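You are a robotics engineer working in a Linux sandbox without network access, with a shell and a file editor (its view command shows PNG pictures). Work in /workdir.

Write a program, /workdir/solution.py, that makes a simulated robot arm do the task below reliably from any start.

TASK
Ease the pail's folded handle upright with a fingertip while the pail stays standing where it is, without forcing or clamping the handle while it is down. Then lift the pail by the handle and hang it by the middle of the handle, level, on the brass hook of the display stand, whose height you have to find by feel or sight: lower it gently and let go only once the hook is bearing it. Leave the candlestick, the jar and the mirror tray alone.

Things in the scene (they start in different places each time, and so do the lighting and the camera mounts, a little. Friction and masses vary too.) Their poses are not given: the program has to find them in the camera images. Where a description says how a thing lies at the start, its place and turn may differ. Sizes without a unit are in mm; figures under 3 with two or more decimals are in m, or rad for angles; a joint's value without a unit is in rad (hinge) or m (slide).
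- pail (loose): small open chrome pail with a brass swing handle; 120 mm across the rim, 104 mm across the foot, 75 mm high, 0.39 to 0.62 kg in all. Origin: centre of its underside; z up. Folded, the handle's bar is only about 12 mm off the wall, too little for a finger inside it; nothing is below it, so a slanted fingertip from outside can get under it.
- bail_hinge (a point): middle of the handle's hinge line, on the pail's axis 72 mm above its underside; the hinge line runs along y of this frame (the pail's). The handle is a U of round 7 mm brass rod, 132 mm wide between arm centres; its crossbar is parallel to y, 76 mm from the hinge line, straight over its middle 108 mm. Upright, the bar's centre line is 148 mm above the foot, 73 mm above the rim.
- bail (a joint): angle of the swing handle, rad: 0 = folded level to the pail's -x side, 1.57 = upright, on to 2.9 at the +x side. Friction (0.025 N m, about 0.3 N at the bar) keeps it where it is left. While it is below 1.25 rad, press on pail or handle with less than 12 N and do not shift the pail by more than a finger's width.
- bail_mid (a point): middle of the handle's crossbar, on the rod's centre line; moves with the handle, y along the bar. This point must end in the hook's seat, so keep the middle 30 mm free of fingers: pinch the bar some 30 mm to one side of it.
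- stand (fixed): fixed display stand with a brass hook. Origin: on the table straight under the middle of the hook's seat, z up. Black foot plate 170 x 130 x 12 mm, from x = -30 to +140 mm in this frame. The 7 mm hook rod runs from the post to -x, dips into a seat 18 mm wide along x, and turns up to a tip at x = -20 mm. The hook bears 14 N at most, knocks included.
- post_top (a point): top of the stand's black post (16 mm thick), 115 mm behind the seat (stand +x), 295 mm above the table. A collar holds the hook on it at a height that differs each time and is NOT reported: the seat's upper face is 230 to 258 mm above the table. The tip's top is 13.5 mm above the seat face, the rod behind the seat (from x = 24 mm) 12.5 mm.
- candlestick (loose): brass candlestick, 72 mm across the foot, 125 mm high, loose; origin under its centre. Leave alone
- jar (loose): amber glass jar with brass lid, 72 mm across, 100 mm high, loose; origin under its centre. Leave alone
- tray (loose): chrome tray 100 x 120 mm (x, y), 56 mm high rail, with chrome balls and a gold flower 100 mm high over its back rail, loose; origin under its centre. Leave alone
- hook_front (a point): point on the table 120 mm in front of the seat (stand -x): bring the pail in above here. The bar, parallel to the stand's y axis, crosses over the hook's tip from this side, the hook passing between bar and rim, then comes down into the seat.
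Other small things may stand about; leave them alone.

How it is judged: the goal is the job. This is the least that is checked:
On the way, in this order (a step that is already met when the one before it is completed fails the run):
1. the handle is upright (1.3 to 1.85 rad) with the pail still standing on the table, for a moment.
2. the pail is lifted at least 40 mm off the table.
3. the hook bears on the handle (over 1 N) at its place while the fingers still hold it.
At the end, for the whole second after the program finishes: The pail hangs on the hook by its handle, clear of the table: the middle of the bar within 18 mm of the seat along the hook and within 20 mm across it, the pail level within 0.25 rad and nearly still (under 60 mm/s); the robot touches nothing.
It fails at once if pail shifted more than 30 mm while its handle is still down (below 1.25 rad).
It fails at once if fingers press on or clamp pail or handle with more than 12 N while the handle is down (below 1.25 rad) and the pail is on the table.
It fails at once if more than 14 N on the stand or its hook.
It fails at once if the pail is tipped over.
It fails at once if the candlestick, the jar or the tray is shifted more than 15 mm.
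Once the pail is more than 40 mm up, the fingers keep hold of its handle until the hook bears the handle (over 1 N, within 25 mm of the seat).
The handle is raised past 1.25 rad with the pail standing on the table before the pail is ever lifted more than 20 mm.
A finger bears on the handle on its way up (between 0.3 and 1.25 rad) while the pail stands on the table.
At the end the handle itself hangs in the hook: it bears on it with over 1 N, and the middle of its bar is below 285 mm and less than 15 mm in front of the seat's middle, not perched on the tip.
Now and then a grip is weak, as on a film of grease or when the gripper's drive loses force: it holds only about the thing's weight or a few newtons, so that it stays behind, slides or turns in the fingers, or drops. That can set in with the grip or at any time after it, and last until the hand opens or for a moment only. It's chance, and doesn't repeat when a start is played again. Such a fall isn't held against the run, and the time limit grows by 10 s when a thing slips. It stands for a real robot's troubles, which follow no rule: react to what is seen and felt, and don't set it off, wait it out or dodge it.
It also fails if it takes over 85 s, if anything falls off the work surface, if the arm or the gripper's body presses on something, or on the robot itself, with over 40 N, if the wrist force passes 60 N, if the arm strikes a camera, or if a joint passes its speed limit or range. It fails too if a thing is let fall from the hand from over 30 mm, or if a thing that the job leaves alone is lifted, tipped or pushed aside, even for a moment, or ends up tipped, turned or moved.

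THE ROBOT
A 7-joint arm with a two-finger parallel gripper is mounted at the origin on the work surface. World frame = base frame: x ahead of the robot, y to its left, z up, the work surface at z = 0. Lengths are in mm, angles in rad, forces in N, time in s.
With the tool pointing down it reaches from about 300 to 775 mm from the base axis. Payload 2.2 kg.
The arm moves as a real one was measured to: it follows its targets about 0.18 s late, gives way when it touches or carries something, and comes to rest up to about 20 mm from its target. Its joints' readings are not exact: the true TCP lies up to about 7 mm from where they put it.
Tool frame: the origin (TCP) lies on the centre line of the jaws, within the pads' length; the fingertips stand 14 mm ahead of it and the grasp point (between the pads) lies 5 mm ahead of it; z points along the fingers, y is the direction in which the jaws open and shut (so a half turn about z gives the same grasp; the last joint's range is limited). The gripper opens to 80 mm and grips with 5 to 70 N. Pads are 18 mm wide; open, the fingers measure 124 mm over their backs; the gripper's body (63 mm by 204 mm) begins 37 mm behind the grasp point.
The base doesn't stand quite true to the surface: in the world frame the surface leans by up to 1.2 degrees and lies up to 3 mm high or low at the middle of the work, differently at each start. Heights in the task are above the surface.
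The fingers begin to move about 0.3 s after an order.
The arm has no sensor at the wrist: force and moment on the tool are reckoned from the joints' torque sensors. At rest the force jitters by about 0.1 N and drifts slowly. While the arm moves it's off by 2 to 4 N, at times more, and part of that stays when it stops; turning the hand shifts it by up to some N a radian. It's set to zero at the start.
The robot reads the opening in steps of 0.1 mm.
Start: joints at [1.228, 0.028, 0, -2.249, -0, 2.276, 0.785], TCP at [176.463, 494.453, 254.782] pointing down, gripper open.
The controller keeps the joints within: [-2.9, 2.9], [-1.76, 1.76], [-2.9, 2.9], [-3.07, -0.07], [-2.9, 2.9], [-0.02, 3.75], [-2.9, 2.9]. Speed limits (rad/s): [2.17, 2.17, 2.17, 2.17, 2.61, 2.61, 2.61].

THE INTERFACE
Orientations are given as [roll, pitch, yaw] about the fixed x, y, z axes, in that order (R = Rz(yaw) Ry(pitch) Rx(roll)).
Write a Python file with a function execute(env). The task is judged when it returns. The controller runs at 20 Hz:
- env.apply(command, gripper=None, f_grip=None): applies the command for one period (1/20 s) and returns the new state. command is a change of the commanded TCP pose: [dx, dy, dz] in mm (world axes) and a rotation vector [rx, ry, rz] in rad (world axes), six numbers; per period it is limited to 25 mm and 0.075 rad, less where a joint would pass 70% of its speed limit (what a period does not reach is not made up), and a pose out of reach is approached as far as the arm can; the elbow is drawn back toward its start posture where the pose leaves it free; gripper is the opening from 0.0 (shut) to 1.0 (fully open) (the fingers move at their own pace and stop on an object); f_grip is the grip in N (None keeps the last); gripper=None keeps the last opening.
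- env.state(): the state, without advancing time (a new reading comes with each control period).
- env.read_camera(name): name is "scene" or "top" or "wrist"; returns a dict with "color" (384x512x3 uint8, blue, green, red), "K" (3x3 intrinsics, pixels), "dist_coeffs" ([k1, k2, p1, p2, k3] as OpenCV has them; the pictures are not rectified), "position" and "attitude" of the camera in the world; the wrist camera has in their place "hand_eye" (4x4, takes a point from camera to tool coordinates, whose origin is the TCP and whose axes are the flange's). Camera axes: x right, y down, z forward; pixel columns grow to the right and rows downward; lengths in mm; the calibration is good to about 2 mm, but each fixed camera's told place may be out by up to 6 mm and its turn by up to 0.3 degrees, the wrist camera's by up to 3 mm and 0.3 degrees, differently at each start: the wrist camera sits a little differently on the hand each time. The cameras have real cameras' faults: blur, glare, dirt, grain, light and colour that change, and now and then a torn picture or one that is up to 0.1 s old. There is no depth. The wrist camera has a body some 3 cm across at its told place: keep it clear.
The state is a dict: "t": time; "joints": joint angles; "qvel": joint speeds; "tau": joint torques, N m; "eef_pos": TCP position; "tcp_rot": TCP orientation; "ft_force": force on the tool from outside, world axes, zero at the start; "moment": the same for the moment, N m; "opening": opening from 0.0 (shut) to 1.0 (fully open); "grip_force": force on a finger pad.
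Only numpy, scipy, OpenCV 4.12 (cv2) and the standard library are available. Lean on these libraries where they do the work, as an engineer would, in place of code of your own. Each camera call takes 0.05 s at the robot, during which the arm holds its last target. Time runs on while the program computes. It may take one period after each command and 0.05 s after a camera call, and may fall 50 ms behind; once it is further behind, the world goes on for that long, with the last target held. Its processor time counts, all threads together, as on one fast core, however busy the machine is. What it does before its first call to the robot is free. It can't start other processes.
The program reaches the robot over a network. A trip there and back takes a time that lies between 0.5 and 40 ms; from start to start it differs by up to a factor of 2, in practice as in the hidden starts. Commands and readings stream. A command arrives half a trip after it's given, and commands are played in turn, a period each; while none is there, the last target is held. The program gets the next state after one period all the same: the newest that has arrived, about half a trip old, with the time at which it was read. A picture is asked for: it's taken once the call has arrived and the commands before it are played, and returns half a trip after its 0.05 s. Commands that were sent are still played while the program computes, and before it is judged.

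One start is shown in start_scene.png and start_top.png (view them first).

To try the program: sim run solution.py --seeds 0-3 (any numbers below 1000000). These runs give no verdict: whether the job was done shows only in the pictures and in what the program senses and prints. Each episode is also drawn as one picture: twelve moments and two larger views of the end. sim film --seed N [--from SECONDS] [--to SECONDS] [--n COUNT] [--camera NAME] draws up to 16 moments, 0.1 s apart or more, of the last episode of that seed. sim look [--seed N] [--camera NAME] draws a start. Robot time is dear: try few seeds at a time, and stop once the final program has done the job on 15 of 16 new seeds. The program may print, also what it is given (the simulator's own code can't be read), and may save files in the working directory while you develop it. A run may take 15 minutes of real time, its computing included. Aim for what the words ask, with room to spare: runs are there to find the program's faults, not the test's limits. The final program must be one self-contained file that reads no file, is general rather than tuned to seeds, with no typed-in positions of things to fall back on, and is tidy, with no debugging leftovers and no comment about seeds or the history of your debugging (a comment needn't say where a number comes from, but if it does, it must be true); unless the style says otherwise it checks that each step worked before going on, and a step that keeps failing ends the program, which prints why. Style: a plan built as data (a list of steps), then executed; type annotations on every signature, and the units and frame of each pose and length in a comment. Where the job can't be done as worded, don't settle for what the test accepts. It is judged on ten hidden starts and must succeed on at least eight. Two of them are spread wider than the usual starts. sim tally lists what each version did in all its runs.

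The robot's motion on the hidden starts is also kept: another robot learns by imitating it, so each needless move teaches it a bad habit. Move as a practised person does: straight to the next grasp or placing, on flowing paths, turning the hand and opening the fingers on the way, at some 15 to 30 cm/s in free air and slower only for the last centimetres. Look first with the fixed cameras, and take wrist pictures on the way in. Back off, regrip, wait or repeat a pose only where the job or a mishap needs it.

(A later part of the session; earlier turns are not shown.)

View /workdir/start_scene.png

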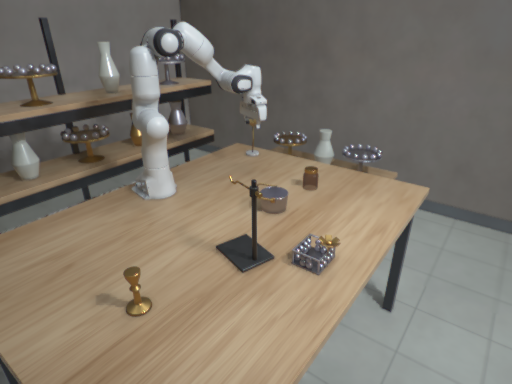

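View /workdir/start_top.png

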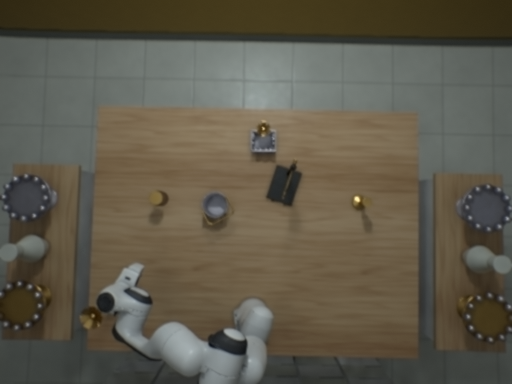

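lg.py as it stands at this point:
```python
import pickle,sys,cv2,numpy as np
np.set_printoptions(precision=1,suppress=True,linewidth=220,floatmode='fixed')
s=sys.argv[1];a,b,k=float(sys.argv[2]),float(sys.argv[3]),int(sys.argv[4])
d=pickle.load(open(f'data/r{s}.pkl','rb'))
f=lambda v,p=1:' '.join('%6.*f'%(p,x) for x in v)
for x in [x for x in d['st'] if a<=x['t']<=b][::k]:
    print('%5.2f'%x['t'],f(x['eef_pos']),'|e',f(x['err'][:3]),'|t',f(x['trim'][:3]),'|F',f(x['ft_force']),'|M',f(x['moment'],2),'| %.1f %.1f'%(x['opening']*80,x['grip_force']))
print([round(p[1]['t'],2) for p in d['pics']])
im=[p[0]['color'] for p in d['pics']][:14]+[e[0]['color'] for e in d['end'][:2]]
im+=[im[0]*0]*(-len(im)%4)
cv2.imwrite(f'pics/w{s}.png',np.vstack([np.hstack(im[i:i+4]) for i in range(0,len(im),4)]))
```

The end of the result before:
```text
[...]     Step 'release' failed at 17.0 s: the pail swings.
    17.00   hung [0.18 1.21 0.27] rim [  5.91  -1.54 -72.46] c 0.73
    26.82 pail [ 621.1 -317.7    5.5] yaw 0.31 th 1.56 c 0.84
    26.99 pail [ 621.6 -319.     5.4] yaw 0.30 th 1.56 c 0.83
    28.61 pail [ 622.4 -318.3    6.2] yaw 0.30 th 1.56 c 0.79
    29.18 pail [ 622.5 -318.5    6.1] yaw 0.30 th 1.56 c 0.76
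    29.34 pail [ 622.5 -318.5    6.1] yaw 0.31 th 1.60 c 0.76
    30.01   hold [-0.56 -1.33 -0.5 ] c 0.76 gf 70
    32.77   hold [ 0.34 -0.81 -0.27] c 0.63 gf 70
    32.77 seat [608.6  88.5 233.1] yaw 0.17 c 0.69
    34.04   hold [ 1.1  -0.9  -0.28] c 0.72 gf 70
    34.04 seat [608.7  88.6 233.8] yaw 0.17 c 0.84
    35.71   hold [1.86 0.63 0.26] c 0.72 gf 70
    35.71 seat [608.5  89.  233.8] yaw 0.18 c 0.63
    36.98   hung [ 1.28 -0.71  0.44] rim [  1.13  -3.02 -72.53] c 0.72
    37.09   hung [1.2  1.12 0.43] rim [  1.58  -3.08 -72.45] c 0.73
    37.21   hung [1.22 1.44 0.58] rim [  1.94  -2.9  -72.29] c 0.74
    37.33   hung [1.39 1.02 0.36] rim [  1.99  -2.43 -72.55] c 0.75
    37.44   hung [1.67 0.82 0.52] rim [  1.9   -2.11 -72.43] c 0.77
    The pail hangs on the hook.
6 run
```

```bash
cd /workdir && python3 lg.py 46 5.5 9.0 1; python3 lg.py 38 14.2 17.0 2
```

View /workdir/pics/w38.png

View /workdir/pics/w46.png

```text
 5.50  561.4 -307.0  124.2 |e   -1.1    0.0    0.6 |t    0.4   -1.2    4.5 |F    0.6   -1.0   -0.5 |M  -0.11   0.56  -0.04 | 80.0 0.0
 5.55  562.7 -306.5  122.2 |e   -1.2   -0.3   -0.2 |t    0.3   -1.2    4.5 |F    1.3   -0.5    2.4 |M   0.05   0.54  -0.07 | 80.0 0.0
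 5.60  563.8 -306.2  120.0 |e   -1.2   -0.5   -0.8 |t    0.2   -1.2    4.4 |F    1.2   -2.5    1.6 |M   0.03   0.54  -0.10 | 80.0 0.0
 5.65  564.7 -306.0  117.5 |e   -1.1   -0.6   -1.1 |t    0.1   -1.3    4.3 |F    1.1   -1.7   -0.3 |M  -0.09   0.57  -0.08 | 80.0 0.0
 5.70  565.4 -305.9  114.7 |e   -0.8   -0.6   -1.1 |t    0.0   -1.3    4.2 |F    0.8   -0.9    1.6 |M   0.00   0.54  -0.06 | 80.0 0.0
 5.75  566.2 -305.9  111.6 |e   -0.5   -0.5   -0.8 |t   -0.0   -1.4    4.1 |F   -1.1   -0.6    0.8 |M  -0.04   0.54   0.05 | 80.0 0.0
 5.80  567.0 -306.0  108.5 |e   -0.2   -0.4   -0.4 |t   -0.0   -1.4    4.1 |F   -0.5   -2.2   -0.1 |M  -0.08   0.56  -0.02 | 80.0 0.0
 5.85  567.7 -306.0  105.3 |e   -0.1   -0.3    0.2 |t   -0.0   -1.5    4.1 |F   -0.5    0.3   -0.5 |M  -0.11   0.56   0.02 | 80.0 0.0
 5.90  568.5 -306.1  102.4 |e   -0.0   -0.2    0.9 |t   -0.0   -1.5    4.2 |F   -1.1    1.9    0.1 |M  -0.10   0.55   0.07 | 80.0 0.0
 5.95  569.3 -306.1   99.8 |e   -0.1   -0.1    1.7 |t   -0.0   -1.5    4.4 |F    1.4   -0.2    0.2 |M  -0.06   0.57  -0.09 | 80.0 0.0
 6.00  570.0 -306.1   97.7 |e   -0.3   -0.0    2.3 |t   -0.1   -1.5    4.6 |F    0.5    0.6   -0.1 |M  -0.08   0.57  -0.03 | 80.0 0.0
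 6.05  570.7 -306.1   96.3 |e   -0.6   -0.0    2.8 |t   -0.1   -1.5    4.8 |F   -0.8   -0.4    0.5 |M  -0.03   0.55   0.05 | 80.0 0.0
 6.10  571.3 -306.0   95.5 |e   -0.8   -0.0    3.2 |t   -0.2   -1.5    5.1 |F   -0.1   -1.0   -0.9 |M  -0.09   0.57   0.01 | 80.0 0.0
 6.15  571.7 -306.2   95.6 |e   -1.0    0.1    3.2 |t   -0.3   -1.5    5.4 |F   -0.0    0.3    0.0 |M  -0.05   0.59   0.01 | 80.0 0.0
 6.20  572.2 -306.3   96.5 |e   -1.2    0.3    2.9 |t   -0.4   -1.5    5.7 |F   -0.1   -0.2   -0.1 |M  -0.02   0.66  -0.01 | 80.0 0.0
 6.25  572.9 -306.4   98.4 |e   -1.7    0.4    2.2 |t   -0.5   -1.4    5.9 |F    0.4   -0.5   -0.7 |M  -0.09   0.58  -0.04 | 80.0 0.0
 6.30  573.9 -306.4  101.2 |e   -2.3    0.5    0.7 |t   -0.7   -1.4    5.9 |F    0.5   -1.8   -0.9 |M  -0.10   0.55  -0.04 | 80.0 0.0
 6.35  574.7 -306.2  104.6 |e   -2.7    0.3   -0.9 |t   -1.0   -1.3    5.8 |F    0.2   -2.1   -1.2 |M  -0.17   0.57  -0.03 | 80.0 0.2
 6.40  575.3 -305.8  108.1 |e   -2.7    0.0   -2.4 |t   -1.2   -1.3    5.6 |F   -1.5   -0.9   -0.5 |M  -0.14   0.53   0.07 | 80.0 0.2
 6.45  575.6 -305.3  111.4 |e   -2.5   -0.3   -3.5 |t   -1.5   -1.4    5.3 |F   -0.9    0.2   -1.2 |M  -0.18   0.57   0.05 | 80.0 0.2
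 6.50  575.8 -304.9  114.3 |e   -2.1   -0.7   -4.2 |t   -1.6   -1.4    4.9 |F   -0.5   -1.1   -2.2 |M  -0.19   0.61   0.01 | 80.0 0.2
 6.55  575.9 -304.7  116.9 |e   -1.7   -0.8   -4.5 |t   -1.8   -1.5    4.5 |F   -1.3    0.6    0.2 |M  -0.05   0.60   0.08 | 80.0 0.2
 6.60  576.2 -304.7  119.0 |e   -1.3   -0.7   -4.3 |t   -1.9   -1.6    4.1 |F   -0.6    0.7    0.3 |M  -0.05   0.60   0.04 | 80.0 0.2
 6.65  576.3 -304.8  120.7 |e   -0.7   -0.5   -3.6 |t   -2.0   -1.6    3.8 |F    0.8   -0.6   -1.2 |M  -0.12   0.62  -0.07 | 80.0 0.2
 6.70  576.3 -304.8  122.0 |e   -0.0   -0.4   -2.6 |t   -2.0   -1.7    3.6 |F    0.9   -1.0   -1.3 |M  -0.12   0.63  -0.08 | 80.0 0.2
 6.75  576.6 -304.9  123.4 |e    0.5   -0.1   -1.5 |t   -1.9   -1.7    3.4 |F    0.6    0.6   -1.7 |M  -0.13   0.67  -0.05 | 80.0 0.2
 6.80  577.3 -305.0  124.8 |e    0.7    0.0   -0.5 |t   -1.9   -1.7    3.4 |F    0.3    0.8   -0.6 |M  -0.06   0.75  -0.06 | 80.0 0.4
 6.85  578.2 -305.1  126.5 |e    0.8    0.2    0.2 |t   -1.8   -1.7    3.4 |F   -0.4    0.5   -1.5 |M  -0.12   0.77  -0.01 | 80.0 0.4
 6.90  579.4 -305.2  128.5 |e    0.7    0.3    0.6 |t   -1.7   -1.6    3.5 |F   -1.0    0.9   -1.1 |M  -0.10   0.75   0.02 | 80.0 0.4
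 6.95  580.8 -305.4  130.9 |e    0.5    0.2    0.6 |t   -1.7   -1.6    3.5 |F   -1.0   -1.1   -1.1 |M  -0.07   0.72  -0.00 | 80.0 0.4
 7.00  582.3 -305.6  133.4 |e    0.1   -0.0    0.3 |t   -1.7   -1.6    3.5 |F   -1.5   -0.9    0.4 |M   0.03   0.68   0.04 | 80.0 0.3
 7.05  584.0 -305.9  136.0 |e   -0.4   -0.5   -0.3 |t   -1.7   -1.7    3.5 |F   -0.6   -1.5   -0.9 |M  -0.03   0.64   0.01 | 80.0 0.2
 7.10  585.7 -306.3  138.6 |e   -0.8   -1.1   -0.9 |t   -1.8   -1.8    3.4 |F   -1.2   -1.1    0.1 |M   0.02   0.62   0.04 | 80.0 0.2
 7.15  587.5 -306.9  140.9 |e   -1.3   -1.8   -1.3 |t   -1.9   -1.9    3.3 |F   -0.6   -1.7   -1.6 |M  -0.08   0.61   0.03 | 80.0 0.2
 7.20  589.0 -307.6  142.9 |e   -1.5   -2.6   -1.6 |t   -2.0   -2.2    3.2 |F    0.3   -0.7   -0.4 |M  -0.02   0.61  -0.02 | 80.0 0.2
 7.25  590.2 -308.5  144.6 |e   -1.4   -3.3   -1.7 |t   -2.1   -2.5    3.0 |F   -0.3   -0.8    1.1 |M   0.09   0.62   0.00 | 80.0 0.2
 7.30  591.5 -309.7  146.2 |e   -1.3   -3.8   -1.6 |t   -2.3   -2.8    2.9 |F   -0.4   -0.9    0.8 |M   0.08   0.61   0.01 | 80.0 0.2
 7.35  592.7 -311.3  147.4 |e   -1.1   -4.0   -1.3 |t   -2.4   -3.2    2.8 |F   -1.8   -0.6   -0.1 |M   0.01   0.61   0.10 | 80.0 0.2
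 7.40  594.0 -313.1  148.5 |e   -0.9   -3.8   -0.9 |t   -2.4   -3.5    2.7 |F    0.5   -0.0    0.4 |M   0.03   0.61  -0.04 | 80.0 0.2
 7.45  595.3 -315.2  149.5 |e   -0.8   -3.5   -0.4 |t   -2.5   -3.8    2.6 |F    0.5    1.4    0.7 |M   0.03   0.61  -0.03 | 80.0 0.2
 7.50  596.8 -317.3  150.6 |e   -0.7   -3.1    0.0 |t   -2.6   -4.1    2.6 |F    0.3   -1.0    1.7 |M   0.10   0.61  -0.05 | 80.0 0.2
 7.55  598.2 -319.5  151.6 |e   -0.7   -2.6    0.4 |t   -2.6   -4.3    2.7 |F    0.7   -2.3   -0.1 |M   0.01   0.63  -0.08 | 80.0 0.2
 7.60  599.8 -321.7  152.8 |e   -0.6   -2.1    0.6 |t   -2.7   -4.5    2.7 |F   -0.7   -1.7   -0.8 |M  -0.04   0.61   0.01 | 80.0 0.2
 7.65  601.3 -323.8  154.0 |e   -0.5   -1.7    0.7 |t   -2.7   -4.7    2.8 |F   -1.2   -0.1    1.5 |M   0.07   0.57   0.04 | 80.0 0.2
 7.70  602.9 -325.8  155.4 |e   -0.5   -1.4    0.7 |t   -2.8   -4.8    2.9 |F   -1.6   -2.2    0.7 |M   0.05   0.59   0.07 | 80.0 0.2
 7.75  604.6 -327.6  156.8 |e   -0.5   -1.2    0.5 |t   -2.8   -4.9    2.9 |F   -0.7   -1.7    0.4 |M   0.04   0.59   0.01 | 80.0 0.2
 7.80  606.3 -329.3  158.2 |e   -0.5   -1.0    0.3 |t   -2.9   -5.0    2.9 |F    0.5   -1.3    1.3 |M   0.06   0.58  -0.06 | 80.0 0.2
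 7.85  608.0 -330.9  159.6 |e   -0.5   -0.9   -0.0 |t   -2.9   -5.1    2.9 |F   -0.2    0.4   -0.3 |M  -0.04   0.58  -0.00 | 80.0 0.2
 7.90  609.6 -332.3  160.8 |e   -0.7   -0.8   -0.3 |t   -3.0   -5.2    2.9 |F    1.0   -2.7   -1.8 |M  -0.10   0.60  -0.10 | 80.0 0.2
 7.95  611.0 -333.5  161.7 |e   -0.8   -0.6   -0.5 |t   -3.1   -5.2    2.9 |F   -0.5   -1.1   -0.5 |M  -0.06   0.56   0.00 | 80.0 0.2
 8.00  612.1 -334.6  162.3 |e   -0.9   -0.3   -0.6 |t   -3.1   -5.2    2.8 |F   -1.5    0.4    2.2 |M   0.11   0.55   0.07 | 78.9 0.2
 8.05  612.8 -335.6  162.7 |e   -0.9    0.1   -0.5 |t   -3.2   -5.2    2.8 |F   -0.2    1.2    2.2 |M   0.09   0.58  -0.00 | 75.3 0.3
 8.17  613.0 -337.6  162.6 |e   -0.3    1.7   -0.1 |t   -3.2   -5.1    2.8 |F   -1.5    0.0    1.0 |M   0.00   0.59   0.06 | 64.4 0.3
 8.22  612.6 -338.3  162.5 |e    0.1    2.3    0.1 |t   -3.2   -4.9    2.8 |F   -1.8   -0.2    1.4 |M   0.04   0.60   0.07 | 59.5 0.3
 8.27  612.3 -338.9  162.5 |e    0.5    2.9    0.1 |t   -3.2   -4.6    2.8 |F   -2.0   -0.6    1.9 |M   0.06   0.58   0.08 | 54.6 0.2
 8.32  612.2 -339.1  162.5 |e    0.8    3.0    0.1 |t   -3.1   -4.3    2.8 |F   -1.6   -0.5    1.8 |M   0.04   0.60   0.04 | 49.5 0.3
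 8.37  612.2 -339.0  162.5 |e    1.0    2.8    0.1 |t   -3.0   -4.1    2.8 |F   -1.0   -0.4    0.4 |M  -0.04   0.58   0.02 | 44.6 0.2
 8.42  612.2 -338.7  162.4 |e    1.5    2.2    0.1 |t   -2.9   -3.9    2.8 |F   -1.0   -0.5    1.1 |M   0.01   0.59   0.00 | 39.7 0.2
 8.47  612.4 -338.4  162.3 |e    2.0    1.6    0.1 |t   -2.7   -3.7    2.8 |F   -0.2    0.4    1.1 |M   0.01   0.60  -0.03 | 34.6 0.2
 8.52  612.9 -338.3  162.2 |e    2.4    1.1    0.2 |t   -2.5   -3.6    2.8 |F   -0.1   -0.7    0.8 |M   0.00   0.60  -0.04 | 29.7 0.2
 8.57  613.8 -338.4  162.0 |e    2.6    0.7    0.1 |t   -2.3   -3.6    2.9 |F   -1.6    1.2    0.3 |M  -0.05   0.60   0.06 | 24.7 0.2
 8.62  615.1 -338.6  161.9 |e    2.5    0.3    0.1 |t   -2.0   -3.6    2.9 |F   -2.4   -0.3    0.3 |M  -0.05   0.58   0.11 | 19.7 0.2
 8.73  619.1 -339.5  161.6 |e    1.7   -0.2    0.1 |t   -1.9   -3.6    2.9 |F   -2.4    0.6    5.3 |M   0.26   0.54   0.38 | 8.2 17.3
 8.78  621.3 -340.3  162.3 |e    0.6    0.1   -0.7 |t   -1.8   -3.6    2.8 |F    1.4   -1.1   -2.9 |M  -0.32   0.09  -0.25 | 5.5 70.0
 8.90  625.1 -341.3  162.5 |e   -1.6    0.3   -1.1 |t   -2.0   -3.5   12.7 |F   -0.8    1.0    3.0 |M  -0.00   0.56   0.07 | 5.5 69.5
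 8.95  625.6 -341.7  162.6 |e   -1.6    0.5   -1.1 |t   -2.1   -3.5   12.6 |F   -1.3    0.2    2.4 |M  -0.03   0.57   0.07 | 5.5 69.5
 9.00  625.6 -342.3  162.8 |e   -1.2    0.9   -1.2 |t   -2.2   -3.4   12.5 |F    0.2   -0.4   -2.3 |M  -0.28   0.61  -0.00 | 5.5 69.5
[0.0, 4.22, 4.68, 8.05, 8.62, 8.78, 9.45, 12.27, 13.58, 15.1, 16.42, 16.53, 16.65, 16.77, 16.88, 17.0, 26.82, 26.88, 26.99, 28.61, 29.18, 29.34, 30.01, 32.77, 34.04, 35.71, 36.98, 37.09, 37.21, 37.33, 37.44]
14.22  564.9   46.0  284.7 |e   -2.1    0.4    1.8 |t    1.0   -1.2   10.1 |F    0.9   -0.7   -5.1 |M  -0.11   0.57   0.02 | 5.5 70.0
14.32  567.0   46.0  281.9 |e   -2.4    0.6    2.4 |t    0.6   -1.1   10.5 |F    0.8    1.0   -3.0 |M  -0.30   0.54   0.07 | 5.5 70.0
14.42  567.6   46.5  279.3 |e   -2.5    0.1    2.2 |t    0.2   -1.1   11.0 |F    1.0    0.3   -4.0 |M  -0.13   0.55   0.03 | 5.5 70.0
14.58  564.4   47.7  273.3 |e    0.8   -1.1    3.8 |t    0.2   -1.2   11.6 |F   -2.1    0.1   -5.1 |M  -0.09   1.08  -0.45 | 5.5 70.0
14.68  562.8   47.9  270.9 |e    2.3   -1.3    4.5 |t    0.6   -1.5   12.4 |F   -0.4    0.2   -3.8 |M  -0.40   0.79   0.03 | 5.5 70.0
14.78  562.8   47.7  270.9 |e    1.9   -0.8    3.4 |t    0.9   -1.6   13.0 |F    0.8   -0.2   -2.8 |M  -0.52   0.55   0.18 | 5.5 70.0
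14.88  562.9   47.7  271.2 |e    1.0   -0.2    2.5 |t    1.2   -1.7   13.5 |F    1.6   -0.8   -3.0 |M  -0.63   0.45   0.26 | 5.5 70.0
14.98  562.8   48.4  272.8 |e    0.0   -0.2    1.3 |t    1.2   -1.7   13.5 |F    0.9    0.1   -3.9 |M  -0.30   0.57   0.12 | 5.5 70.0
15.08  561.9   49.8  275.8 |e   -0.3   -0.7   -0.7 |t    1.2   -1.8   13.5 |F    1.6    1.4   -5.4 |M   0.29   0.51   0.30 | 5.5 70.0
15.18  560.2   51.1  278.2 |e    0.4   -1.3   -2.6 |t    1.2   -2.0   13.5 |F    0.7    1.9   -4.3 |M   0.17   0.61   0.20 | 5.5 70.0
15.28  558.8   51.7  278.9 |e    1.2   -1.4   -3.6 |t    1.4   -2.2   13.5 |F    0.5    2.5   -3.8 |M   0.20   0.61   0.20 | 5.5 70.0
15.38  558.1   51.1  277.7 |e    1.7   -0.7   -3.6 |t    1.6   -2.4   13.5 |F    0.2    1.9   -4.6 |M   0.19   0.67   0.15 | 5.5 70.0
15.48  558.0   49.9  275.6 |e    1.7    0.6   -3.0 |t    2.0   -2.4   13.5 |F    1.2    1.4   -3.1 |M  -0.18   0.50   0.28 | 5.5 70.0
15.58  558.6   49.0  272.7 |e    1.1    1.5   -1.7 |t    2.2   -2.1   13.5 |F    0.7    1.1   -3.3 |M  -0.20   0.58   0.15 | 5.5 70.0
15.68  559.4   49.0  270.1 |e    0.3    1.5   -0.6 |t    2.3   -1.9   13.5 |F   -0.3    1.2   -4.9 |M   0.10   0.76  -0.05 | 5.5 70.0
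15.78  560.1   49.7  267.9 |e   -0.4    0.8   -0.1 |t    2.2   -1.7   13.5 |F   -0.4    0.9   -4.7 |M   0.03   0.77  -0.11 | 5.5 70.0
15.88  560.1   50.5  266.1 |e   -0.4    0.0    0.1 |t    2.1   -1.7   13.5 |F   -1.3   -0.4   -3.1 |M  -0.48   0.89  -0.33 | 5.5 70.0
15.98  559.4   50.8  264.6 |e    0.3   -0.4    0.1 |t    2.2   -1.7   13.5 |F    0.0    0.3   -3.1 |M  -0.38   0.67  -0.01 | 5.5 70.0
16.08  558.7   50.7  263.2 |e    1.0   -0.2   -0.2 |t    2.3   -1.8   13.5 |F   -0.9    0.1   -3.0 |M  -0.42   0.81  -0.16 | 5.5 70.0
16.18  558.8   50.3  262.1 |e    0.9    0.1   -0.7 |t    2.5   -1.7   13.5 |F   -1.1    0.4   -2.5 |M  -0.46   0.84  -0.24 | 5.5 70.0
16.28  559.2   50.0  260.6 |e    0.5    0.5   -0.8 |t    2.6   -1.7   13.5 |F   -1.8   -0.7   -2.4 |M  -0.65   0.94  -0.41 | 5.5 70.0
16.38  559.6   49.9  259.0 |e    0.1    0.5   -0.8 |t    2.7   -1.6   13.5 |F   -1.3   -0.1   -3.8 |M  -0.28   0.89  -0.28 | 5.5 70.0
16.48  560.3   50.0  258.2 |e   -0.6    0.4   -1.6 |t    2.6   -1.5   13.5 |F   -0.6   -0.2    0.4 |M  -0.69   0.63  -0.06 | 5.5 70.0
16.58  560.7   50.3  258.3 |e   -1.0    0.2   -3.3 |t    2.4   -1.4   13.5 |F    0.2    0.6    0.8 |M  -0.65   0.49   0.08 | 5.5 70.0
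16.68  560.7   50.3  258.2 |e   -1.0    0.2   -4.7 |t    2.2   -1.4   13.5 |F    1.1    1.0    0.9 |M  -0.41   0.33   0.26 | 5.5 70.0
16.78  560.7   50.3  258.1 |e   -0.9    0.2   -6.2 |t    2.1   -1.4   13.5 |F    0.9    1.3    1.5 |M  -0.35   0.32   0.27 | 5.5 70.0
16.88  560.7   50.3  257.9 |e   -0.9    0.2   -7.7 |t    1.9   -1.4   13.5 |F    0.7    1.0    2.2 |M  -0.41   0.31   0.27 | 5.5 70.0
[0.0, 3.88, 5.68, 8.94, 9.51, 9.68, 10.34, 13.11, 14.42, 16.88, 18.15, 20.46, 21.68, 23.94, 25.21, 27.48, 28.78, 28.9, 29.02, 29.12, 29.24]
```

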